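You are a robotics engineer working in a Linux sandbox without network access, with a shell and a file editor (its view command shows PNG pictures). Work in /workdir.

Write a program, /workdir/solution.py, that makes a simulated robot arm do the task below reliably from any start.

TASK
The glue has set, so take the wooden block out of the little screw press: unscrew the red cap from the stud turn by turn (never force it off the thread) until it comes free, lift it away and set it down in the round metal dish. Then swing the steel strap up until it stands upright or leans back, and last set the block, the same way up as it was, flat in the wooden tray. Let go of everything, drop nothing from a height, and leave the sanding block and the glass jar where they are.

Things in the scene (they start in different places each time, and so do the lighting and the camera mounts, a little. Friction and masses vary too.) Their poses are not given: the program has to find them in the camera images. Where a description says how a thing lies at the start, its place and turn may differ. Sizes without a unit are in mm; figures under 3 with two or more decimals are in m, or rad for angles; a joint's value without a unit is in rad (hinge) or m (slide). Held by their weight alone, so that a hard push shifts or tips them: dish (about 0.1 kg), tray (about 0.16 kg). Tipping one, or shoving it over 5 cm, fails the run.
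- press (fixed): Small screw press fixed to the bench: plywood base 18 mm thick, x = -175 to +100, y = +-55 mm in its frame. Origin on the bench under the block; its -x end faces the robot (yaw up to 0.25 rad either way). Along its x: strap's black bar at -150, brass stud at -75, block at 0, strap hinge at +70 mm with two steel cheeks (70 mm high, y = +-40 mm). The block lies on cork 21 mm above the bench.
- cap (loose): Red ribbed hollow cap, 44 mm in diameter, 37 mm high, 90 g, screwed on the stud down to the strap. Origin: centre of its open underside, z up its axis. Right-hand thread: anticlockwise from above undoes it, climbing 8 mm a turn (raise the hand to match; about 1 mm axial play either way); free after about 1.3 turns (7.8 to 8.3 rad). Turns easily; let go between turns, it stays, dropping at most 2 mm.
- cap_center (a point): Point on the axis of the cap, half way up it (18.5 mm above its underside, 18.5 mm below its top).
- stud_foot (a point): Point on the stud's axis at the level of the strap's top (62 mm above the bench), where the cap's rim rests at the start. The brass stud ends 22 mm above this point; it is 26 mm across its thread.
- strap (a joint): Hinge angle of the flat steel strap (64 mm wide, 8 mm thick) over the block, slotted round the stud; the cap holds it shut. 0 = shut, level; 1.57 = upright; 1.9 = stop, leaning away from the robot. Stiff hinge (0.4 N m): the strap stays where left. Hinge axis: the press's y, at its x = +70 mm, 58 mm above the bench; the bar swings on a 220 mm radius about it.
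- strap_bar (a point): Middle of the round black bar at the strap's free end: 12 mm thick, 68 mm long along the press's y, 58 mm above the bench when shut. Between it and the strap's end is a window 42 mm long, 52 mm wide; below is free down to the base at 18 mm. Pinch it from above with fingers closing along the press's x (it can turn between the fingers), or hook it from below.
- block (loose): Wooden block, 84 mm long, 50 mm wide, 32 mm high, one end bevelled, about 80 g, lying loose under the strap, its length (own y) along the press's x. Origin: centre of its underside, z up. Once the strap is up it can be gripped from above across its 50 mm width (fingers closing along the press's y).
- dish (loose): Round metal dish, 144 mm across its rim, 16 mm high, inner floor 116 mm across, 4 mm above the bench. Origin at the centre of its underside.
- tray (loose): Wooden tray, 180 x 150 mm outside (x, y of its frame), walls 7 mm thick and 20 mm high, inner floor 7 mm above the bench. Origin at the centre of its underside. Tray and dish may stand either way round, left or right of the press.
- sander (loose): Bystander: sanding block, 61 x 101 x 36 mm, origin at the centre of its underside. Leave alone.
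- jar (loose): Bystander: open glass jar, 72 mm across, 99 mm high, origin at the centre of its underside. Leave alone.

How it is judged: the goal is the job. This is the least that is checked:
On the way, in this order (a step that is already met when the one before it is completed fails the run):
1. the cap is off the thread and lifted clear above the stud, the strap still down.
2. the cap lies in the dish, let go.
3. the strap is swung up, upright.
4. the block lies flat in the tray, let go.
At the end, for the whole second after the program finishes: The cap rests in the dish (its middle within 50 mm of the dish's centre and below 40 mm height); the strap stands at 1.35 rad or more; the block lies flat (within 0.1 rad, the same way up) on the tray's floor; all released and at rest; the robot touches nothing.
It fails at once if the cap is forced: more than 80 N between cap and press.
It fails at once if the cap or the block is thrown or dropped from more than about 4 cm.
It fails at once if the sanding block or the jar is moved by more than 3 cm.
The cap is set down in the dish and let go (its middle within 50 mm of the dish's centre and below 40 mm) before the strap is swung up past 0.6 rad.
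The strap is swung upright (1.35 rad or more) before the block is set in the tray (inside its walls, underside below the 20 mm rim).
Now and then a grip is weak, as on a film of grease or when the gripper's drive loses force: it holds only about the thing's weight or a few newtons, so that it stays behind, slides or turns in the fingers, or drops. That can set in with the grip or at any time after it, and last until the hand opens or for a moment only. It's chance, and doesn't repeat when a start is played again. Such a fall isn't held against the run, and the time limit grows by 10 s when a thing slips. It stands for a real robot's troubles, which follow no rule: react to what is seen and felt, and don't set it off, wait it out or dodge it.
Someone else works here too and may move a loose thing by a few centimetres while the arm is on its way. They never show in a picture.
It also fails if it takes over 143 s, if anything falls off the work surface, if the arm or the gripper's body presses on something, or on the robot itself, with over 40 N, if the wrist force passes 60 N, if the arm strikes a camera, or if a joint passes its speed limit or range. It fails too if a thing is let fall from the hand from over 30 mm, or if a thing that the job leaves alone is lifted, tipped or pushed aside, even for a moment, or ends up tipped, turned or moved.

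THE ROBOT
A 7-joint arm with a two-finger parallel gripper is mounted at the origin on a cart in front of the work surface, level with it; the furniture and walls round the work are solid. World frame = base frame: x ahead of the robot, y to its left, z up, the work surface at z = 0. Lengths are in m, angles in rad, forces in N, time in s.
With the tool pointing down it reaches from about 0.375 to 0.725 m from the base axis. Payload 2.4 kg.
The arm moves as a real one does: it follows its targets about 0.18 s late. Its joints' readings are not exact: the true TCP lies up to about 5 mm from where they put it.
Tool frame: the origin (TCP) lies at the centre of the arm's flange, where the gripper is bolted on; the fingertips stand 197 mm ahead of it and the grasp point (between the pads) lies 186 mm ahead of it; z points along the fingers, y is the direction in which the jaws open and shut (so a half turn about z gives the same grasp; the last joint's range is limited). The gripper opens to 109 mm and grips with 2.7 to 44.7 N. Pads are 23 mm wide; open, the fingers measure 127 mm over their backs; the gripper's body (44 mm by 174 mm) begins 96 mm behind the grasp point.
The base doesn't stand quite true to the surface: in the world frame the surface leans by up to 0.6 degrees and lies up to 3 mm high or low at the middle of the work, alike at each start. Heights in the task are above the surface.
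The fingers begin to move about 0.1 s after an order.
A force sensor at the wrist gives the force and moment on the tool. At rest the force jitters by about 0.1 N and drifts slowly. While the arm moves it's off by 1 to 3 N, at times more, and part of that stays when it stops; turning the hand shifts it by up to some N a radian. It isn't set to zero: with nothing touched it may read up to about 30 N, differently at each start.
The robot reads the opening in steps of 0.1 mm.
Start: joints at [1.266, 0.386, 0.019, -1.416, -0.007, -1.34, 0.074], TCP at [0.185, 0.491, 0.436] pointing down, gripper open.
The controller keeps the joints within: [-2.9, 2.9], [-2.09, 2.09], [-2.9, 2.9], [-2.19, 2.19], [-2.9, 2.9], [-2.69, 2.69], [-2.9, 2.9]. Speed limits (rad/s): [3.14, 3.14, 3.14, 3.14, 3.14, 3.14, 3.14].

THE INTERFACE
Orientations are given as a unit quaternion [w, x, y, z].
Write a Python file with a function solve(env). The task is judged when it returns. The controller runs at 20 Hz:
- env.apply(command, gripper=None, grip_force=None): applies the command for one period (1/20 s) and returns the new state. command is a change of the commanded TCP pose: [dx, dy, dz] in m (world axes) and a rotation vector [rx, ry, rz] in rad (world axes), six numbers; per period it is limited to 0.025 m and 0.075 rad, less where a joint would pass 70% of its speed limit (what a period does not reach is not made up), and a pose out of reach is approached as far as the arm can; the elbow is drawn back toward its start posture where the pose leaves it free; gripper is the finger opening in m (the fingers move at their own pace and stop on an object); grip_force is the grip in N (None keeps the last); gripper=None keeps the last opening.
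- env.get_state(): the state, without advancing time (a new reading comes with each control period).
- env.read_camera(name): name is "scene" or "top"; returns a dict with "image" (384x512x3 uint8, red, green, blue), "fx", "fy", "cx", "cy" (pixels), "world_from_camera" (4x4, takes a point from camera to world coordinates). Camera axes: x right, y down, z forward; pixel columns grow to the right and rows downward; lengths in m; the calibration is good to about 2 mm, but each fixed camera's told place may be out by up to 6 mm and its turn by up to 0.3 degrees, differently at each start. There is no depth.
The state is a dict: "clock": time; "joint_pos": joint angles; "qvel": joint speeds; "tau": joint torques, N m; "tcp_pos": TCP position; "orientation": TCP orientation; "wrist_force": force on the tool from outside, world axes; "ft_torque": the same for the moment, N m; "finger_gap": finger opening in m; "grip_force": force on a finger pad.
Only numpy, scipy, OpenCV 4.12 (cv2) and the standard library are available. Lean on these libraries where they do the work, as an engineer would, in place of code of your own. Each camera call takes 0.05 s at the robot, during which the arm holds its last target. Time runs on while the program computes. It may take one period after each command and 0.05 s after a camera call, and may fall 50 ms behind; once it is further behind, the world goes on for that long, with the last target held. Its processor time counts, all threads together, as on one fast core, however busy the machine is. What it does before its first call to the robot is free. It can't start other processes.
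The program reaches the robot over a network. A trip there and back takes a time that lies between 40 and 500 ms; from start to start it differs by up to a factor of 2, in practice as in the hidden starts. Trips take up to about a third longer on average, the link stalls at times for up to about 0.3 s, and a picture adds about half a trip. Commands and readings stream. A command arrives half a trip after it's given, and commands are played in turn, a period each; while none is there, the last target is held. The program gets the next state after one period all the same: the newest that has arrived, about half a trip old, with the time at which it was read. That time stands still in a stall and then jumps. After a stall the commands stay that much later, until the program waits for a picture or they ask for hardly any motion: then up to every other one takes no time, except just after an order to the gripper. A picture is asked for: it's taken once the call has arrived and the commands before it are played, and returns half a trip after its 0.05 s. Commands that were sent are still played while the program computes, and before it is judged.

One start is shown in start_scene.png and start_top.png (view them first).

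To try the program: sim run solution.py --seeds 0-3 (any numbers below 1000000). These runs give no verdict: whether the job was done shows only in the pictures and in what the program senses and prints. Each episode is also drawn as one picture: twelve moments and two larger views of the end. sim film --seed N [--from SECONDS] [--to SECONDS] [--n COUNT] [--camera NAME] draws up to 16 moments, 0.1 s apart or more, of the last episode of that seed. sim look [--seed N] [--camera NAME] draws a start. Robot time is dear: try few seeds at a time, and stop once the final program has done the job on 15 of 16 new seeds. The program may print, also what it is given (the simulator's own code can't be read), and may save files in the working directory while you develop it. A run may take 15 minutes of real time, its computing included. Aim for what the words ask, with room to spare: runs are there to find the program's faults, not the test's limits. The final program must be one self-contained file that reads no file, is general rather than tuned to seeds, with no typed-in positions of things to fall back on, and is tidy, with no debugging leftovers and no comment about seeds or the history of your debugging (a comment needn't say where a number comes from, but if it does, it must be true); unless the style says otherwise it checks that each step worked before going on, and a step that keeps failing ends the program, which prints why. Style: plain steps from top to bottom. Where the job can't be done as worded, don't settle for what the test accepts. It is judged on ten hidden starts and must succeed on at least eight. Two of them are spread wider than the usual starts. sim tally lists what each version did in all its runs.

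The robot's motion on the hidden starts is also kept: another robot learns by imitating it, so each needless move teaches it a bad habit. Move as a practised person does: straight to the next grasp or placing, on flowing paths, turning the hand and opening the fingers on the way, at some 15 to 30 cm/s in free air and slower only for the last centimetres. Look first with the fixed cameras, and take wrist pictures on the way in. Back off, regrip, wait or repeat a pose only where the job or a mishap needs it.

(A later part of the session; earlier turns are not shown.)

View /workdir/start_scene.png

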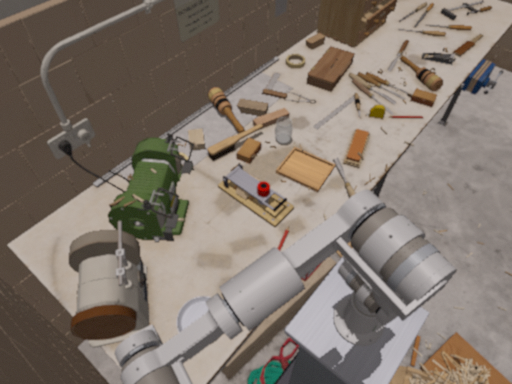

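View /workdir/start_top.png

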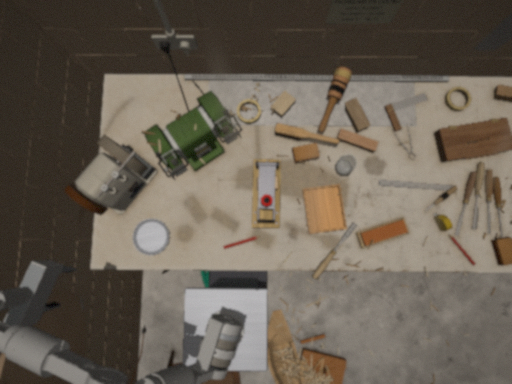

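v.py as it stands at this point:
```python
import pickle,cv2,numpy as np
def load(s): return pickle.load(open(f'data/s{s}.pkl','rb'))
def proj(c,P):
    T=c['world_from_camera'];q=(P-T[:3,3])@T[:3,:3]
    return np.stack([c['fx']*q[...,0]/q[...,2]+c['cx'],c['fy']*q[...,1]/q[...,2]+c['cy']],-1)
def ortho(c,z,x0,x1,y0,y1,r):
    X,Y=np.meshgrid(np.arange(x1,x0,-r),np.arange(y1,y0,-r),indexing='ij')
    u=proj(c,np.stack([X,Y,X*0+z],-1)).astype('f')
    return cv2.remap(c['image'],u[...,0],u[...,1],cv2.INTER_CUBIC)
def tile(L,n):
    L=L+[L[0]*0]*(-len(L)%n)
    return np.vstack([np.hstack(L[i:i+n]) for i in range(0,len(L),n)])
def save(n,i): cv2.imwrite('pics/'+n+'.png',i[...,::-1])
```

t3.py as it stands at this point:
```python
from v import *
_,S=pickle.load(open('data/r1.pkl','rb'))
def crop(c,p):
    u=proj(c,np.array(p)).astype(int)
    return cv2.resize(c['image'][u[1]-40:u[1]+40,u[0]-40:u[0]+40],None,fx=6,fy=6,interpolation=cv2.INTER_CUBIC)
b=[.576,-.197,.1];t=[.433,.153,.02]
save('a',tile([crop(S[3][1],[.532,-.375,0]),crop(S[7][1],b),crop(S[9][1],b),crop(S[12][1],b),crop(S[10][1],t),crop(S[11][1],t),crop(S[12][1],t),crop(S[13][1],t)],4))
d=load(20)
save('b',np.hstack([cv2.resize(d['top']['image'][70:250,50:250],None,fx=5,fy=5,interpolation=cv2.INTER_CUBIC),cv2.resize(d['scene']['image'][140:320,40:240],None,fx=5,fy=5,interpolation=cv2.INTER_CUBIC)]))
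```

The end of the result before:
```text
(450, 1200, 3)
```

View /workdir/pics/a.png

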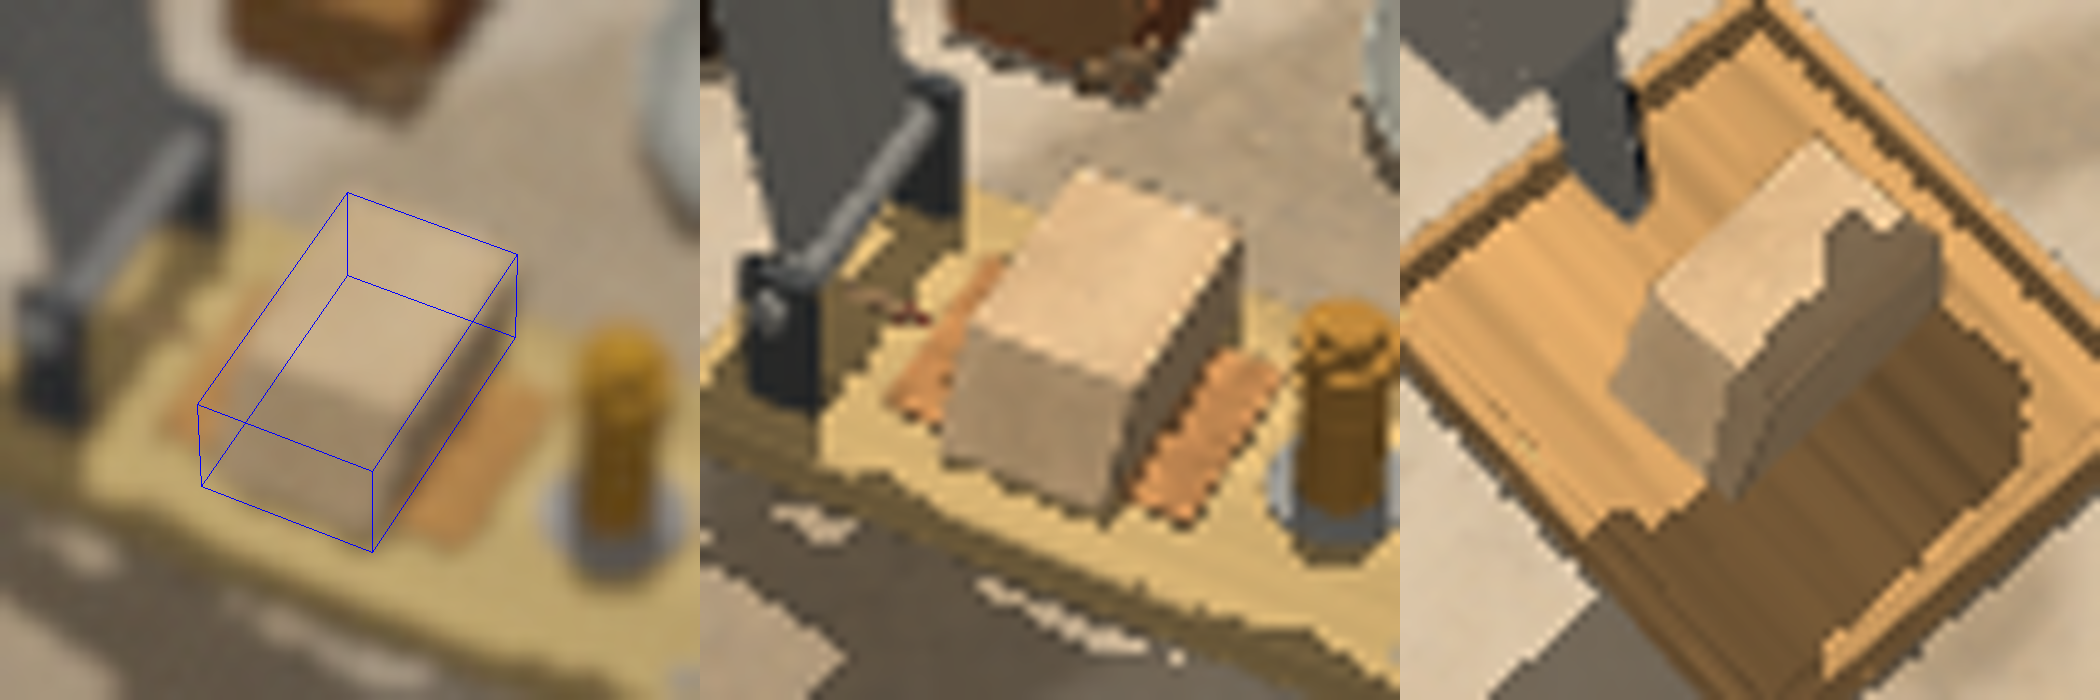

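```bash
cd /workdir; cat > solution.py <<'E'
"""Take the block out of the screw press: cap to the dish, strap up, block to the tray.

Things are found with the two fixed cameras; the stud's place is then refined by touch.
A hand pose is [x, y, z, yaw, lean_x, lean_y]: the grasp point, the turn of the downward
hand about the vertical, and a rotation vector that tips it. The jaws close across the yaw.
"""
from dataclasses import dataclass

import cv2
import numpy as np
from scipy.signal import convolve
from scipy.spatial.transform import Rotation

# The things (m, rad).
STUD_X, HINGE_X, HINGE_Z, STRAP_RADIUS = -0.075, 0.070, 0.058, 0.220
STRAP_TOP, CORK_TOP, DISH_FLOOR, TRAY_FLOOR = 0.062, 0.021, 0.004, 0.007
CAP_WIDTH, CAP_HEIGHT, BAR_WIDTH, BLOCK_WIDTH = 0.044, 0.037, 0.012, 0.050
CAP_ON_STUD = np.array([STUD_X, 0, STRAP_TOP + CAP_HEIGHT / 2])
CLIMB_PER_RAD = 0.008 / (2 * np.pi)
TURN_TO_FREE = 8.8
STRAP_OPEN = 1.86
BENCH_MIDDLE, BENCH_HALF = np.array([0.53, -0.05, 0]), np.array([0.33, 0.62])

# The robot and how it moves (m, rad, s, N).
PERIOD = 0.05
GRASP_OFFSET = 0.186
FAST, MEDIUM, SLOW, CAREFUL, CREEP = 0.28, 0.18, 0.08, 0.018, 0.009
SCREW_RATE, TURN_RATE = 1.4, 0.95
MAX_TWIST = 2.45
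FIRM_GRIP, LIGHT_GRIP = 13.0, 6.0
CARRY_HEIGHT = 0.112
TRIES = 4

CAP_SEEN, OUTLINE_SEEN, BLOCK_SEEN = 0.09, 0.42, 0.3


class StepFailed(Exception):
    """A step could not be done; the message says why."""


# ---------------------------------------------------------------- geometry

def rot_z(angle):
    c, s = np.cos(angle), np.sin(angle)
    return np.array([[c, -s, 0], [s, c, 0], [0, 0, 1]])


def azimuth(point):
    return np.arctan2(point[1], point[0])


def apart(a, b):
    """Horizontal distance between two points."""
    return np.linalg.norm(a[:2] - b[:2])


def half_turn_nearest(yaw, wanted):
    """The equivalent of a grasp's yaw that is nearest to the wanted one."""
    return yaw + np.pi * np.round((wanted - yaw) / np.pi)


def hand_pose(point, yaw, lean=(0, 0)):
    return np.r_[point, yaw, lean]


def hand_rotation(pose):
    return Rotation.from_rotvec([*pose[4:], 0]) * Rotation.from_euler("xz", [np.pi, pose[3]])


def raised(pose, height):
    return pose + height * np.eye(len(pose))[2]


def at_height(pose, z):
    return raised(pose, z - pose[2])


def grid(middle, half, cell):
    """Points on a level patch about its middle."""
    nx, ny = np.broadcast_to(np.rint(half / cell).astype(int), 2)
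    x, y = np.mgrid[-nx:nx + 1, -ny:ny + 1] * cell
    return middle + np.dstack([x, y, 0 * x])


@dataclass
class Frame:
    """Place and turn of a thing that stands level."""
    origin: np.ndarray
    yaw: float

    def to_world(self, points):
        return self.origin + np.asarray(points) @ rot_z(self.yaw).T

    def to_local(self, points):
        return (points - self.origin) @ rot_z(self.yaw)

    def lean(self, angle):
        """The hand's lean that tips the fingers toward this frame's +x."""
        return angle * rot_z(self.yaw)[:2, 1]


# ---------------------------------------------------------------- outlines
# An outline is an array of short segments in the thing's frame, as seen from `eye`.

def segments(start, end):
    points = np.linspace(start, end, int(np.linalg.norm(end - start) / 0.004) + 2)[1:-1]
    return np.stack([points[:-1], points[1:]], axis=1)


def dish_outline(eye=None):
    angles = np.linspace(0, 2 * np.pi, 101)
    rim = np.c_[0.069 * np.cos(angles), 0.069 * np.sin(angles), np.full(101, 0.014)]
    return np.stack([rim[:-1], rim[1:]], axis=1)


def tray_outline(eye=None):
    rim = np.array([[1, 1, 1], [-1, 1, 1], [-1, -1, 1], [1, -1, 1]]) * [0.088, 0.073, 0.018]
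    return np.vstack([segments(rim[i - 1], rim[i]) for i in range(4)])


def block_outline(eye):
    side = [(-0.042, 0), (0.042, 0), (0.023, 0.032), (-0.042, 0.032)]
    corners = np.array([(x, y, z) for x in (0.025, -0.025) for y, z in side])
    faces = [(0, 1, 2, 3), (7, 6, 5, 4), (1, 5, 6, 2), (2, 6, 7, 3), (3, 7, 4, 0)]
    edges = set()
    for face in faces:
        a, b, c = corners[list(face[:3])]
        if np.cross(b - a, c - b) @ (eye - a) > 0:
            edges |= {tuple(sorted((face[i - 1], face[i]))) for i in range(4)}
    return np.vstack([segments(corners[i], corners[j]) for i, j in sorted(edges)])


def arm_capsules(state):
    """The robot's shape, roughly, as a list of (end, end, radius)."""
    q = state["joint_pos"]
    upper = Rotation.from_euler("ZY", [q[0], q[1]])
    fore = upper * Rotation.from_euler("ZY", [q[2], -q[3]])
    last = fore * Rotation.from_euler("ZY", [q[4], -q[5]])
    hand = Rotation.from_quat(state["orientation"], scalar_first=True)
    shoulder, flange = np.array([0, 0, 0.226]), state["tcp_pos"]
    elbow = shoulder + upper.apply([0, 0.064, 0.468])
    wrist = elbow + fore.apply([0, -0.063, 0.356])
    finger = state["finger_gap"] / 2 + 0.005
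    parts = [(shoulder, upper, (0, 0.064, 0), (0, 0.064, 0.468), 0.065),
             (elbow, fore, (0, -0.05, 0), (0, 0.07, 0), 0.082),
             (elbow, fore, (0, -0.063, 0), (0, -0.063, 0.356), 0.05),
             (wrist, last, (0, -0.03, 0), (0, 0.05, 0), 0.042),
             (flange, hand, (0, 0, -0.14), (0, 0, 0), 0.04)]
    parts += [(flange, hand, (0, -0.072, z), (0, 0.072, z), 0.032) for z in (0.02, 0.05, 0.075)]
    parts += [(flange, hand, (0, y, 0.09), (0, y, 0.19), 0.014) for y in (-finger, finger)]
    return [(at + turn.apply(a), at + turn.apply(b), radius) for at, turn, a, b, radius in parts]


# ---------------------------------------------------------------- seeing

class View:
    """One picture, its camera's geometry, and the part that the robot does not hide."""

    def __init__(self, shot, state, shift):
        pose = np.asarray(shot["world_from_camera"])
        self.axes, self.eye = pose[:3, :3], pose[:3, 3] + shift
        self.focal = np.array([shot["fx"], shot["fy"]])
        self.centre = np.array([shot["cx"], shot["cy"]])
        self.image = shot["image"].astype(np.float32)
        self.clear = np.ones(self.image.shape[:2], np.float32)
        for a, b, radius in arm_capsules(state):
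            points = np.linspace(a, b, 12)
            sizes = radius * self.focal[0] / ((points - self.eye) @ self.axes[:, 2])
            for (u, v), size in zip(self.project(points), sizes):
                cv2.circle(self.clear, (round(u), round(v)), round(abs(size)), 0, -1)

    def project(self, points):
        local = (points - self.eye) @ self.axes
        return local[..., :2] / local[..., 2:] * self.focal + self.centre

    def onto_level(self, points, z):
        """Slide points along their lines of sight to the height z."""
        rays = points - self.eye
        return self.eye + rays * (z - self.eye[2]) / rays[..., 2:]

    def sample(self, layer, points):
        pixels = self.project(points).astype(np.float32)
        return cv2.remap(layer, pixels, None, cv2.INTER_LINEAR, borderMode=cv2.BORDER_REPLICATE)

    def clear_share(self, middle, half):
        return self.sample(self.clear, grid(middle, half, half / 6)).mean()


class Cameras:
    """The two fixed cameras, with the pictures taken at the start."""
    NAMES = ("top", "scene")

    def __init__(self, env):
        self.env = env
        self.first_shots = {name: env.read_camera(name) for name in self.NAMES}
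        self.first_state = env.get_state()
        self.shifts = {name: np.zeros(3) for name in self.NAMES}

    def first_views(self, state=None):
        return [View(self.first_shots[name], state or self.first_state, self.shifts[name])
                for name in self.NAMES]

    def look(self, name):
        shot = self.env.read_camera(name)
        return View(shot, self.env.get_state(), self.shifts[name])

    def views_of(self, middle, half):
        """Fresh pictures of a patch, taken only as they are needed, the least hidden first."""
        shares = [view.clear_share(middle, half) for view in self.first_views(self.env.get_state())]
        for share, name in sorted(zip(shares, self.NAMES), reverse=True):
            if share > 0.15:
                yield self.look(name)

    def align(self, cap):
        """Correct each camera's place so that it shows the cap where the hand felt it."""
        for name, view in zip(self.NAMES, self.first_views()):
            seen = find_cap(view, cap, 0.05)
            if seen is not None:
                self.shifts[name] = self.shifts[name] + cap - seen


def find_cap(view, middle, half):
    """Centre of the red cap on a level patch, or None."""
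    def redness(points):
        r, g, b = cv2.split(view.sample(view.image, points))
        return np.maximum(r - g - 1.5 * np.abs(g - b), 0) / (r + g + b + 30)

    points = grid(middle, half, 0.003)
    blob = cv2.GaussianBlur(redness(points), (0, 0), 4, borderType=cv2.BORDER_CONSTANT)
    if blob.max() < CAP_SEEN:
        return None
    points = grid(points.reshape(-1, 3)[blob.argmax()], 0.042, 0.001)
    red = redness(points)
    mask = (red > 0.45 * np.percentile(red, 93)).astype(np.uint8)
    contours, _ = cv2.findContours(mask, cv2.RETR_EXTERNAL, cv2.CHAIN_APPROX_SIMPLE)
    m = cv2.moments(cv2.convexHull(max(contours, key=cv2.contourArea)))
    return points[0, 0] + np.array([m["m01"], m["m10"], 0]) / m["m00"] * 0.001


def press_yaw_scores(view, cap, yaws):
    """For each turn of the press about the cap: how well the dark bar and cheeks show."""
    light = np.log(view.image.mean(axis=2) + 10)

    def brightness(xs, ys, z):
        local = np.array([(x, y, z) for x in xs for y in ys]) - CAP_ON_STUD
        return view.sample(light, np.array([Frame(cap, a).to_world(local) for a in yaws])).mean(1)

    bar_x, bar_ys = HINGE_X - STRAP_RADIUS, np.linspace(-0.03, 0.03, 9)
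    cheek_xs = HINGE_X + np.array([-0.006, 0, 0.006])
    return (brightness([bar_x - 0.012, bar_x + 0.012], bar_ys, HINGE_Z)
            - brightness([bar_x], bar_ys, HINGE_Z)
            + brightness(cheek_xs, [-0.052, -0.026, 0.026, 0.052], 0.066)
            - brightness(cheek_xs, [-0.039, 0.039], 0.066))


def edge_field(picture):
    """Edge directions (as doubled angles) of brightness and of hue, whatever their contrast."""
    r, g, b = cv2.split(np.log(picture + 15))
    field = 0
    for layers, floor in ((np.dstack([r, g, b]), 1e-3), (np.dstack([r - b, 1.5 * (r - g)]), 2e-4)):
        gx, gy = np.gradient(cv2.GaussianBlur(layers, (0, 0), 0.8), axis=(0, 1))
        tensor = np.dstack([t.sum(2) for t in (gx * gx - gy * gy, 2 * gx * gy, gx * gx + gy * gy)])
        tensor = cv2.GaussianBlur(tensor, (0, 0), 0.9)
        field = field + tensor[..., :2] / (tensor[..., 2:] + floor) / 2
    return field


def outline_scores(views, outline, points, yaws):
    """How well the pictures' edges fit an outline, for every yaw and every place on a grid."""
    cell, middle = points[1, 0, 0] - points[0, 0, 0], points.mean(axis=(0, 1))
    rim = int(0.125 / cell)
    wide = grid(middle, (points[-1, -1] - middle)[:2] + rim * cell, cell)
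    fit = np.zeros((len(yaws), *points.shape[:2]))
    shown = np.zeros_like(fit)
    for view in views:
        level = middle[2] + outline(view.eye - middle)[..., 2].mean()
        plane = wide + [0, 0, level - middle[2]]
        clear = view.sample(view.clear, plane)
        field = edge_field(view.sample(view.image, plane)) * clear[..., None]
        for k, yaw in enumerate(yaws):
            frame = Frame(middle, yaw)
            lines = view.onto_level(frame.to_world(outline(frame.to_local(view.eye))), level)
            cells = np.rint((lines.mean(axis=1) - middle)[:, :2] / cell).astype(int) + rim
            doubled = 2 * azimuth((lines[:, 1] - lines[:, 0]).T) + np.pi
            kernel = np.zeros((2 * rim + 1, 2 * rim + 1, 3), np.float32)
            np.add.at(kernel, tuple(cells.T),
                      np.c_[np.cos(doubled), np.sin(doubled), np.ones(len(lines))] / len(lines))
            fit[k] += cv2.matchTemplate(field, kernel[..., :2], cv2.TM_CCORR)
            shown[k] += cv2.matchTemplate(clear, kernel[..., 2], cv2.TM_CCORR)
    return fit / np.maximum(shown, 0.5)


def best_frame(scores, points, yaws):
    k, i, j = np.unravel_index(scores.argmax(), scores.shape)
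    return Frame(points[i, j], yaws[k]), scores.max()


def match(views, outline, middle, half, yaws, cell=0.003):
    """The best place for an outline on a patch, and its score."""
    points = grid(middle, half, cell)
    return best_frame(outline_scores(views, outline, points, yaws), points, yaws)


def find_again(cameras, outline, last, yaws):
    """Where the dish or the tray is now; where it was last seen if the arm hides it."""
    views = []
    for view in cameras.views_of(last.origin, 0.085):
        views.append(view)
        frame, score = match(views, outline, last.origin, 0.066, yaws)
        if score > OUTLINE_SEEN:
            return frame
    return last


def find_block(cameras, middle, half, yaws):
    """The block, lying flat near a given place, or None."""
    views = []
    for view in cameras.views_of(raised(middle, 0.02), 0.04):
        views.append(view)
        frame, score = match(views, block_outline, middle, half, yaws)
        if score > BLOCK_SEEN:
            return frame
    return None


# ---------------------------------------------------------------- moving and feeling

class Arm:
    def __init__(self, env):
        self.env = env
        self.state = env.get_state()
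        self.readings = []
        self.tool_bias = np.zeros(3)
        self.pose = hand_pose(self.position, azimuth(self.rotation.apply([1, 0, 0])))
        self.sent = self.state["tcp_pos"], self.rotation
        self.tare()

    @property
    def rotation(self):
        return Rotation.from_quat(self.state["orientation"], scalar_first=True)

    @property
    def position(self):
        return self.state["tcp_pos"] + self.rotation.apply([0, 0, GRASP_OFFSET])

    @property
    def gap(self):
        return self.state["finger_gap"]

    @property
    def force(self):
        return self.state["wrist_force"] - self.rotation.apply(self.tool_bias) - self.world_bias

    def tare(self):
        self.world_bias = self.state["wrist_force"] - self.rotation.apply(self.tool_bias)

    def split_by_turn(self, key, count):
        """Split the level part of the last readings into a fixed and a hand-borne vector."""
        states = self.readings[-count:]
        turns = Rotation.from_quat([s["orientation"] for s in states], scalar_first=True)
        rows = np.vstack([np.c_[np.eye(2), m[:2, :2]] for m in turns.as_matrix()])
        return np.linalg.lstsq(rows, np.hstack([s[key][:2] for s in states]))[0].reshape(2, 2)

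    def step(self, pose, opening=None, grip=None):
        rotation = hand_rotation(pose)
        tcp = pose[:3] - rotation.apply([0, 0, GRASP_OFFSET])
        command = np.r_[tcp - self.sent[0], (rotation * self.sent[1].inv()).as_rotvec()]
        self.state = self.env.apply(command, opening, grip)
        self.pose, self.sent = pose, (tcp, rotation)
        self.readings.append({**self.state, "grasp_point": self.position})

    def path(self, *legs, rate=TURN_RATE):
        """Poses, one per period, through (pose, speed) legs, with eased ends and round corners."""
        poses = np.array([self.pose] + [pose for pose, _ in legs])
        change = np.diff(poses, axis=0)
        spans = np.maximum(np.linalg.norm(change[:, :3], axis=1) / [speed for _, speed in legs],
                           np.linalg.norm(change[:, 3:], axis=1) / rate)
        times = np.r_[0, np.cumsum(spans)]
        ticks = np.arange(0, times[-1] + 1.01 * PERIOD, PERIOD)
        steps = np.diff([np.interp(ticks, times, column) for column in poses.T]).T
        window = np.hanning(11)[1:-1, None]
        return self.pose + np.cumsum(convolve(steps, window / window.sum()), axis=0)

    def move(self, *legs, rate=TURN_RATE, opening=None, grip=None, stop=lambda: False):
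        """Follow the legs; False if `stop` cut the move short."""
        for pose in self.path(*legs, rate=rate):
            self.step(pose, opening, grip)
            opening = grip = None
            if stop():
                return False
        return True

    def wait(self, seconds, until=lambda: False):
        for _ in range(round(seconds / PERIOD)):
            if until():
                break
            self.step(self.pose)

    def make_up_shortfall(self):
        """After a picture: make up any motion that the controller's speed limits dropped."""
        def on_target():
            return (np.linalg.norm(self.position - self.pose[:3]) < 0.006
                    and (self.rotation * self.sent[1].inv()).magnitude() < 0.04)

        self.state = self.env.get_state()
        self.wait(1.0, until=lambda: on_target() or np.abs(self.state["qvel"]).max() < 0.01)
        if not on_target():
            target = self.pose
            turn = (self.rotation * self.sent[1].inv()).as_rotvec()
            self.pose = hand_pose(self.position, target[3] + turn[2], target[4:] + turn[:2])
            self.sent = self.state["tcp_pos"], self.rotation
            self.move((target, SLOW))
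        self.tare()

    def grasp(self, width, tolerance=0.005):
        """Close the fingers; True if they stop on something of the given width."""
        def closed():
            return (self.state["grip_force"] > 0.2
                    and abs(self.gap - self.readings[-2]["finger_gap"]) < 0.0005
                    and abs(self.gap - width) < tolerance)

        self.step(self.pose, 0.0, FIRM_GRIP)
        self.wait(2.0, until=closed)
        return abs(self.gap - width) < tolerance

    def release(self, width):
        """Open the fingers just enough to clear a thing of the given width."""
        self.step(self.pose, width + 0.022, FIRM_GRIP)
        self.wait(0.2)

    def feel_down(self, *legs, touching):
        """Move down until something is felt, then stop pressing; True if it was felt."""
        if self.move(*legs, stop=touching):
            return False
        self.step(at_height(self.pose, min(self.position[2], self.pose[2] + 0.02)))
        return True


# ---------------------------------------------------------------- the steps

class Job:
    def __init__(self, env):
        self.cameras = Cameras(env)
        self.arm = Arm(env)
        self.press = self.dish = self.tray = None
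        self.strap_angle = 0.0

    # Step 0: find the things.

    def survey(self):
        top, scene = self.cameras.first_views()
        cap = find_cap(top, raised(BENCH_MIDDLE, CAP_ON_STUD[2]), BENCH_HALF)
        if cap is None:
            raise StepFailed("the red cap is not in sight")
        sightings = [(top, cap), (scene, find_cap(scene, cap, 0.05))]
        sightings = [(view, seen) for view, seen in sightings if seen is not None]
        yaws = np.arange(-0.5, 0.5, 0.004)
        yaw = yaws[sum(press_yaw_scores(view, seen, yaws) for view, seen in sightings).argmax()]
        cap = np.mean([seen for _, seen in sightings], axis=0)
        self.press = Frame(cap - rot_z(yaw) @ CAP_ON_STUD, yaw)

        self.dish, score = match([top], dish_outline, BENCH_MIDDLE, BENCH_HALF, [0.0])
        if score < OUTLINE_SEEN:
            raise StepFailed("the dish is not in sight")
        yaws = np.arange(-1.6, 1.6, 0.1)
        self.tray, score = match([top], tray_outline, BENCH_MIDDLE, BENCH_HALF, yaws, cell=0.005)
        if score < OUTLINE_SEEN:
            raise StepFailed("the tray is not in sight")

    # Step 1: unscrew the cap and set it in the dish.

    def put_cap_in_dish(self):
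        self.reach_for_cap()
        underside = self.unscrew_cap(turned=0.0)
        for _ in range(TRIES):
            if underside is not None and self.carry_cap(underside):
                return
            print("The cap is not in the hand; looking for it.")
            cap = self.search_for_cap()
            if apart(cap, self.dish.origin) < 0.04 and cap[2] < 0.04:
                return
            if apart(cap, self.press.to_world(CAP_ON_STUD)) < 0.012:
                underside = self.unscrew_cap(turned=TURN_TO_FREE / 2)
            else:
                underside = self.pick_up_cap(cap)
        raise StepFailed("the cap could not be brought to the dish")

    def cap_grasp(self, turned):
        """The hand round the cap on the stud, wound clockwise as far as is safe."""
        point = raised(self.press.to_world(CAP_ON_STUD), 0.002 + turned * CLIMB_PER_RAD)
        return hand_pose(point, azimuth(point) - MAX_TWIST)

    def reach_for_cap(self):
        """Go to the cap; the hand's turn on the way shows the force sensor's offset."""
        arm, grasp = self.arm, self.cap_grasp(0.0)
        above = raised(grasp, 0.06)
        halfway = (arm.pose + above) / 2
        halfway[:2] *= max(1, 0.4 / np.linalg.norm(halfway[:2]))
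        arm.move((halfway, FAST), (above, FAST), (grasp, SLOW), rate=SCREW_RATE, opening=0.085)
        arm.tool_bias[:2] = arm.split_by_turn("wrist_force", len(arm.readings))[1]
        arm.tare()

    def unscrew_cap(self, turned):
        """Turn the cap in strokes until it lifts freely.

        Returns how far its underside is below the grasp point, or None if it is not in the hand.
        """
        arm, stroke = self.arm, TURN_TO_FREE / 2
        for _ in range(2 + TRIES):
            grasp = self.cap_grasp(turned)
            if arm.pose[2] > grasp[2] + 0.025:
                arm.move((at_height(grasp, 0.15), FAST), (grasp, SLOW), opening=0.075)
            elif turned:
                arm.move((grasp, SLOW), rate=SCREW_RATE)
            if not arm.grasp(CAP_WIDTH):
                return None
            underside = arm.position[2] - STRAP_TOP - turned * CLIMB_PER_RAD
            axis = self.turn_cap(stroke)
            if not turned:
                cap = np.r_[axis, CAP_ON_STUD[2]]
                self.press.origin = cap - rot_z(self.press.yaw) @ CAP_ON_STUD
                self.cameras.align(cap)
            elif self.cap_lifts_freely():
                return underside
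            arm.release(CAP_WIDTH)
            turned = stroke
        raise StepFailed("the cap does not come off the thread")

    def turn_cap(self, angle):
        """One stroke along the thread, giving way sideways. Returns the axis that was felt."""
        arm, give = self.arm, np.zeros(6)
        poses = arm.path((arm.pose + [0, 0, angle * CLIMB_PER_RAD, angle, 0, 0], SLOW),
                         rate=SCREW_RATE)
        for pose in poses:
            give[:2] += 0.08 * (arm.position[:2] - arm.pose[:2]) + 1e-5 * arm.force[:2]
            give = np.clip(give, -0.02, 0.02)
            arm.step(pose + give)
            if np.linalg.norm(arm.force) > 40:
                arm.release(CAP_WIDTH)
                raise StepFailed("the cap jams on the thread")
        return arm.split_by_turn("grasp_point", len(poses) * 3 // 4)[0]

    def cap_lifts_freely(self):
        """Try a short lift with a grip too light to force the thread."""
        arm, start = self.arm, self.arm.pose[2]

        def held_back():
            return arm.force[2] < -5.5

        if arm.move((raised(arm.pose, 0.012), 0.04), grip=LIGHT_GRIP, stop=held_back):
            arm.wait(1.5, until=lambda: held_back() or arm.position[2] > start + 0.005)
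        return not held_back()

    def carry_cap(self, underside):
        """Take the held cap to the dish and let go; False if it is lost on the way."""
        def place():
            # On the near side of the floor and with the hand broadside, away from what stands behind.
            yaw = azimuth(self.dish.origin)
            return hand_pose(Frame(self.dish.origin, yaw).to_world([-0.01, 0, DISH_FLOOR + underside]), yaw)

        if not self.carry(place(), underside):
            return False
        self.dish = find_again(self.cameras, dish_outline, self.dish, [0.0])
        return self.set_down(place())

    # Step 2: swing the strap up.

    def raise_strap(self):
        arm = self.arm
        for _ in range(TRIES):
            start = self.strap_angle
            above = self.bar_grasp(start, back=0.06)
            arm.move((at_height(arm.pose, max(arm.pose[2], above[2], 0.125)), FAST), (above, FAST))
            arm.move((self.bar_grasp(start), SLOW), opening=0.042)
            if arm.grasp(BAR_WIDTH) and self.swing_bar():
                arm.release(BAR_WIDTH)
                return
            print("The bar is not in the hand; looking for it.")
            arm.release(BAR_WIDTH)
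            self.search_for_bar()
            if self.strap_angle > 1.7:
                return
        raise StepFailed("the strap could not be swung up")

    def bar_point(self, angle, y=0.0, radius=STRAP_RADIUS):
        return self.press.to_world([HINGE_X - radius * np.cos(angle), y, HINGE_Z + radius * np.sin(angle)])

    def bar_grasp(self, angle, back=0.0):
        """The hand on the bar; it leans as the strap rises, which keeps the bar within reach."""
        yaw = half_turn_nearest(self.press.yaw + np.pi / 2,
                                azimuth(self.bar_point(0)) + MAX_TWIST - np.pi / 2)
        pose = hand_pose(self.bar_point(angle), yaw, self.press.lean(0.3 * angle))
        pose[:3] += hand_rotation(pose).apply([0, 0, 0.003 - back])
        return pose

    def swing_bar(self):
        """Lead the bar round the hinge; True if it was still held when the strap leaned back."""
        arm = self.arm

        def interrupted():
            if arm.gap < BAR_WIDTH - 0.004:
                return True
            x, _, z = self.press.to_local(arm.position)
            self.strap_angle = np.arctan2(z - HINGE_Z, HINGE_X - x)
            return np.linalg.norm(arm.force) > 30

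        angles = np.linspace(self.strap_angle, STRAP_OPEN, 30)[1:]
        legs = [(self.bar_grasp(angle), MEDIUM if angle < 1.7 else SLOW) for angle in angles]
        if arm.move(*legs, stop=interrupted):
            arm.wait(1.0, until=lambda: interrupted() or self.strap_angle > STRAP_OPEN - 0.05)
        return self.strap_angle > 1.6 and arm.gap > BAR_WIDTH - 0.004

    # Step 3: set the block in the tray.

    def put_block_in_tray(self):
        arm = self.arm
        seat = self.press.to_world([0, 0, CORK_TOP])
        above = hand_pose(self.press.to_world([-0.008, 0, 0.115]), arm.pose[3], self.strap_lean())
        clear = hand_pose(self.press.to_world([0, 0, 0.24]), arm.pose[3], self.press.lean(0.35))
        arm.move((self.bar_grasp(self.strap_angle, back=0.04), MEDIUM), (clear, FAST), (above, FAST))
        block = find_block(self.cameras, seat, 0.036, self.press.yaw + np.arange(48) * np.pi / 24)
        for _ in range(TRIES):
            if block is not None:
                underside = self.pick_up_block(block)
                if underside is not None and self.carry_block(underside):
                    return
            print("The block is not in the hand; looking for it.")
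            block = self.search_for_block()
            if block is not None and self.lies_in_tray(block):
                return
        raise StepFailed("the block could not be brought to the tray")

    def strap_lean(self):
        """The lean that keeps the gripper's body off the raised strap."""
        return self.press.lean(0.09 + 0.8 * max(STRAP_OPEN - self.strap_angle, 0.03))

    def lies_in_tray(self, block):
        corners = block.to_world([(x, y, 0) for x in (-0.025, 0.025) for y in (-0.042, 0.042)])
        return np.all(np.abs(self.tray.to_local(corners))[:, :2] < [0.081, 0.066])

    def pick_up_block(self, block):
        """Grip the block across its width; returns its underside's depth, or None."""
        arm = self.arm
        arm.make_up_shortfall()
        x, y, _ = self.press.to_local(block.origin)
        in_press = abs(x) < 0.06 and abs(y) < 0.08
        facing = azimuth(block.origin)
        yaw = half_turn_nearest(block.yaw + np.pi / 2, np.clip(arm.pose[3], facing - 0.9, facing + 0.9))
        grasp = hand_pose(block.to_world([0, -0.004, 0.021]), yaw, self.strap_lean() * in_press)
        # Between the stud and the hinge there is little room for the fingers' backs.
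        opening = np.clip(0.086 - 2 * abs(x), 0.06, 0.074) if in_press else 0.08
        seated = abs(x) < 0.01 and abs(y) < 0.04
        arm.move((raised(grasp, 0.035 if in_press else 0.09), FAST), opening=opening)
        arm.feel_down((raised(grasp, 0.028), SLOW), (grasp, SLOW if seated else CAREFUL),
                      touching=lambda: arm.force[2] > 7)
        return arm.position[2] - block.origin[2] if arm.grasp(BLOCK_WIDTH) else None

    def carry_block(self, underside):
        """Take the held block to the tray and let go; True if it is then seen lying there."""
        arm = self.arm

        def place():
            yaw = half_turn_nearest(self.tray.yaw, azimuth(self.tray.origin))
            return hand_pose(Frame(self.tray.origin, yaw).to_world([-0.01, 0, TRAY_FLOOR + underside]), yaw)

        if not self.carry(place(), underside):
            return False
        self.tray = find_again(self.cameras, tray_outline, self.tray,
                               self.tray.yaw + np.arange(-7, 8) * 0.06)
        target = place()
        if not self.set_down(target):
            return False
        arm.move((at_height(arm.pose, 0.15), FAST))
        block = find_block(self.cameras, at_height(target[:3], TRAY_FLOOR), 0.024,
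                           target[3] + np.array([-0.5, 0.5]) * np.pi)
        return block is not None and self.lies_in_tray(block)

    # Carrying and setting down, for both the cap and the block.

    def carry(self, place, underside):
        """Lift the held thing and bring it to just above its place; False if it is lost."""
        arm, height = self.arm, CARRY_HEIGHT + underside
        lifted, over = at_height(arm.pose, height + 0.005), at_height(place, height)
        over[:2] += (lifted - over)[:2] * 0.03 / max(apart(lifted, over), 0.03)
        return arm.move((lifted, MEDIUM), (over, FAST), (raised(place, 0.025), MEDIUM),
                        grip=FIRM_GRIP, stop=lambda: arm.gap < 0.03)

    def set_down(self, place):
        """Lower the held thing until it is felt to rest, and let go; False if it is lost."""
        arm = self.arm

        def touching():
            # A touch well above the floor is a corner of a tilted thing: press on to level it.
            return arm.gap < 0.03 or arm.force[2] > (3 if arm.position[2] < place[2] + 0.006 else 10)

        arm.make_up_shortfall()
        if arm.gap < 0.03:
            return False
        felt = arm.feel_down((raised(place, 0.022), MEDIUM), (raised(place, 0.005), SLOW),
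                             (raised(place, -0.015), CREEP), touching=touching)
        held = arm.gap > 0.03
        arm.release(max(arm.gap, CAP_WIDTH))
        return felt and held

    # After a slip: find the thing again.

    def look_from_aside(self):
        """Move the arm out of both cameras' way and take both pictures."""
        arm = self.arm
        up = at_height(arm.pose, max(arm.pose[2], 0.17))
        facing = max(azimuth(arm.pose) - 0.75, -1.3)
        twist = np.clip(arm.pose[3] - azimuth(arm.pose), -1.5, 1.5)
        aside = hand_pose(rot_z(facing) @ [0.45, 0, 0.22], facing + twist)
        arm.move((up, MEDIUM), (aside, FAST), opening=0.07, grip=FIRM_GRIP)
        views = [self.cameras.look(name) for name in Cameras.NAMES]
        arm.make_up_shortfall()
        self.dish = match(views, dish_outline, self.dish.origin, 0.066, [0.0])[0]
        self.tray = match(views, tray_outline, self.tray.origin, 0.066,
                          self.tray.yaw + np.arange(-7, 8) * 0.06)[0]
        return views

    def search_for_cap(self):
        """The cap's centre: still on the stud, or wherever the lines of sight cross."""
        arm = self.arm
        arm.release(CAP_WIDTH)
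        arm.move((at_height(arm.pose, max(arm.pose[2], 0.14)), MEDIUM))
        on_stud = raised(self.press.to_world(CAP_ON_STUD), 0.006)
        seen = find_cap(self.cameras.look("scene"), on_stud, 0.03)
        if seen is not None and apart(seen, on_stud) < 0.008:
            return on_stud
        middle = raised(BENCH_MIDDLE, CAP_WIDTH / 2)
        sightings = [(view, find_cap(view, middle, BENCH_HALF)) for view in self.look_from_aside()]
        sightings = [(view, seen) for view, seen in sightings if seen is not None]
        if not sightings:
            raise StepFailed("the cap was lost and is not in sight")
        crossings = [[view.onto_level(seen, z) for view, seen in sightings]
                     for z in np.arange(CAP_HEIGHT / 2, 0.11, 0.001)]
        best = min(crossings, key=lambda points: apart(points[0], points[-1]))
        return np.mean(best, axis=0) if apart(best[0], best[-1]) < 0.015 else sightings[0][1]

    def pick_up_cap(self, cap):
        """Grip a fallen cap, upright or on its side; returns its underside's depth, or None."""
        arm = self.arm
        x, y, _ = self.press.to_local(cap)
        beside_press = -0.19 < x < 0.11 and 0.04 < abs(y) < 0.11
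        yaw = self.press.yaw + np.pi / 2 if beside_press else azimuth(cap)
        grasp = hand_pose(raised(cap, 0.002), half_turn_nearest(yaw, azimuth(cap)))
        arm.move((at_height(grasp, 0.15), FAST), opening=0.085)
        arm.feel_down((raised(grasp, 0.04), MEDIUM), (grasp, CAREFUL), touching=lambda: arm.force[2] > 7)
        return arm.position[2] - cap[2] + CAP_WIDTH / 2 if arm.grasp(CAP_WIDTH, 0.013) else None

    def search_for_bar(self):
        """Back off and read the strap's angle from where the black bar shows."""
        arm = self.arm
        back = np.r_[hand_rotation(arm.pose).apply([0, 0, -0.05]), 0, 0, 0]
        arm.move((arm.pose + back, MEDIUM))
        angles = np.arange(max(self.strap_angle - 0.35, 0), min(self.strap_angle + 0.2, 1.9), 0.005)
        darkness = np.zeros(len(angles))
        for name in Cameras.NAMES:
            view = self.cameras.look(name)
            light = np.log(view.image.mean(axis=2) + 10)
            bar, before, after = (np.array([[self.bar_point(a + shift, y) for y in np.linspace(-0.024, 0.024, 7)]
                                            for a in angles]) for shift in (0, -0.07, 0.07))
            contrast = np.minimum(view.sample(light, before), view.sample(light, after)) - view.sample(light, bar)
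            darkness += np.median(contrast * view.sample(view.clear, bar), axis=1)
        if darkness.max() > 0.2:
            self.strap_angle = angles[darkness.argmax()]
        else:
            self.strap_angle = max(self.strap_angle - 0.05, 0)


def solve(env):
    job = Job(env)
    try:
        job.survey()
        job.put_cap_in_dish()
        job.raise_strap()
        job.put_block_in_tray()
    except StepFailed as reason:
        print(f"Stopped: {reason}.")
    else:
        print("Done: the cap is in the dish, the strap is up and the block is in the tray.")
E
cat > t6.py <<'E'
from v import load,save,tile,pickle
from solution import *
import solution as S,time
cv2.setNumThreads(1)
np.set_printoptions(precision=3,suppress=True,linewidth=200)
_,SH=pickle.load(open('data/r1.pkl','rb'));st=SH[0][2]
def m(views,o,mid,half,yaws,cell=.003,far=.03):
    t=time.process_time();p=grid(mid,half,cell);s=outline_scores(views,o,p,yaws);f,b=best_frame(s,p,yaws)
    return np.r_[f.origin[:2],f.yaw,b,s.max(0)[np.linalg.norm(p-f.origin,axis=2)>far].max(),time.process_time()-t]
if __name__=='__main__':
  for s in range(24):
    v=View(load(s)['top'],st,0)
    p=grid(raised(BENCH_MIDDLE,.08),BENCH_HALF,.003);r,g,b=cv2.split(v.sample(v.image,p));B=cv2.GaussianBlur(np.maximum(r-g-1.5*abs(g-b),0)/(r+g+b+30),(0,0),4,borderType=0);c=find_cap(v,raised(BENCH_MIDDLE,.08),BENCH_HALF)
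    print(s,'%.2f %.2f'%(B.max(),B[np.linalg.norm(p-c,axis=2)>.06].max()),m([v],dish_outline,BENCH_MIDDLE,BENCH_HALF,[0]),m([v],tray_outline,BENCH_MIDDLE,BENCH_HALF,np.arange(-1.6,1.6,.1),.005))
  V=[View(c,s,0) for n,c,s in SH];L=[]
  for v in V[2:]:
    im=v.image.astype('u1');cv2.drawContours(im,cv2.findContours((v.clear<.5).astype('u1'),1,1)[0],-1,(255,0,255));L.append(im)
  save('a',tile(L,4))
  print(m([V[3]],dish_outline,np.array([.532,-.375,0]),.066,[0]))
  for i in(10,11):print(m([V[i]],tray_outline,np.array([.433,.153,0]),.066,np.arange(-7,8)*.06))
  for i in(7,9,12):print(m([V[i]],block_outline,np.array([.58,-.195,.021]),.036,.228+np.arange(48)*np.pi/24,far=.012))
  for i in(12,13):print(m([V[i]],block_outline,np.array([.44,.145,.007]),.036,np.arange(48)*np.pi/24,far=.012))
E
python3 t6.py
```

View /workdir/pics/a.png

```text
0 0.29 0.06 [0.5   0.106 0.    0.71  0.446 0.089] [ 0.545 -0.44  -0.1    0.891  0.619  0.244]
1 0.32 0.05 [ 0.539 -0.386  0.     0.763  0.474  0.072] [ 0.435  0.155 -0.1    0.903  0.611  0.24 ]
2 0.30 0.06 [ 0.464 -0.278  0.     0.77   0.462  0.067] [0.42  0.2   0.    0.907 0.604 0.232]
3 0.23 0.06 [0.434 0.247 0.    0.821 0.415 0.062] [ 0.485 -0.41   0.1    0.85   0.631  0.243]
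4 0.26 0.07 [0.419 0.193 0.    0.63  0.452 0.067] [ 0.445 -0.275 -0.1    0.845  0.626  0.222]
5 0.24 0.06 [ 0.542 -0.395  0.     0.7    0.44   0.065] [0.37  0.265 0.1   0.876 0.627 0.228]
6 0.16 0.07 [ 0.425 -0.326  0.     0.531  0.408  0.06 ] [0.375 0.2   0.1   0.864 0.612 0.237]
7 0.24 0.06 [ 0.512 -0.455  0.     0.77   0.43   0.069] [0.465 0.2   0.    0.894 0.637 0.23 ]
8 0.23 0.05 [ 0.551 -0.407  0.     0.616  0.455  0.063] [0.46  0.08  0.    0.835 0.609 0.226]
9 0.25 0.06 [0.407 0.241 0.    0.7   0.463 0.062] [ 0.485 -0.4   -0.1    0.897  0.616  0.23 ]
10 0.21 0.05 [ 0.446 -0.305  0.     0.725  0.419  0.066] [ 0.38   0.28  -0.2    0.889  0.625  0.225]
11 0.32 0.07 [ 0.359 -0.305  0.     0.776  0.433  0.063] [0.405 0.215 0.1   0.906 0.612 0.211]
12 0.23 0.06 [0.377 0.256 0.    0.758 0.456 0.06 ] [ 0.48  -0.31   0.1    0.86   0.622  0.216]
13 0.18 0.05 [ 0.467 -0.398  0.     0.719  0.397  0.083] [0.45  0.14  0.1   0.889 0.625 0.221]
14 0.31 0.07 [ 0.455 -0.386  0.     0.819  0.432  0.06 ] [0.415 0.195 0.2   0.914 0.631 0.221]
15 0.14 0.06 [ 0.389 -0.344  0.     0.542  0.408  0.062] [0.475 0.15  0.    0.916 0.6   0.223]
16 0.26 0.06 [ 0.377 -0.317  0.     0.621  0.429  0.062] [0.42  0.145 0.    0.916 0.617 0.223]
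17 0.19 0.05 [0.425 0.091 0.    0.79  0.417 0.064] [ 0.465 -0.345  0.2    0.851  0.624  0.229]
18 0.28 0.06 [ 0.437 -0.365  0.     0.752  0.429  0.064] [0.42  0.225 0.    0.899 0.607 0.236]
19 0.22 0.05 [ 0.527 -0.398  0.     0.78   0.422  0.062] [ 0.41   0.13  -0.2    0.907  0.625  0.212]
20 0.32 0.06 [0.509 0.196 0.    0.763 0.47  0.056] [ 0.465 -0.37  -0.1    0.872  0.655  0.217]
21 0.19 0.05 [ 0.53  -0.386  0.     0.728  0.444  0.063] [0.405 0.195 0.2   0.908 0.632 0.227]
22 0.25 0.06 [ 0.473 -0.41   0.     0.712  0.443  0.065] [0.43  0.19  0.    0.846 0.629 0.217]
23 0.32 0.07 [ 0.518 -0.395  0.     0.75   0.399  0.062] [0.485 0.125 0.    0.893 0.63  0.222]
[ 0.544 -0.381  0.     0.702  0.369  0.007]
[ 0.433  0.153 -0.12   0.887  0.485  0.038]
[ 0.436  0.156 -0.12   0.917  0.579  0.039]
[ 0.583 -0.195  0.228  0.586  0.468  0.116]
[ 0.583 -0.195  0.228  0.55   0.415  0.111]
[ 0.571 -0.186  1.799  0.665  0.487  0.108]
[0.44  0.154 3.011 0.575 0.518 0.108]
[0.44  0.148 0.    0.598 0.446 0.106]
```

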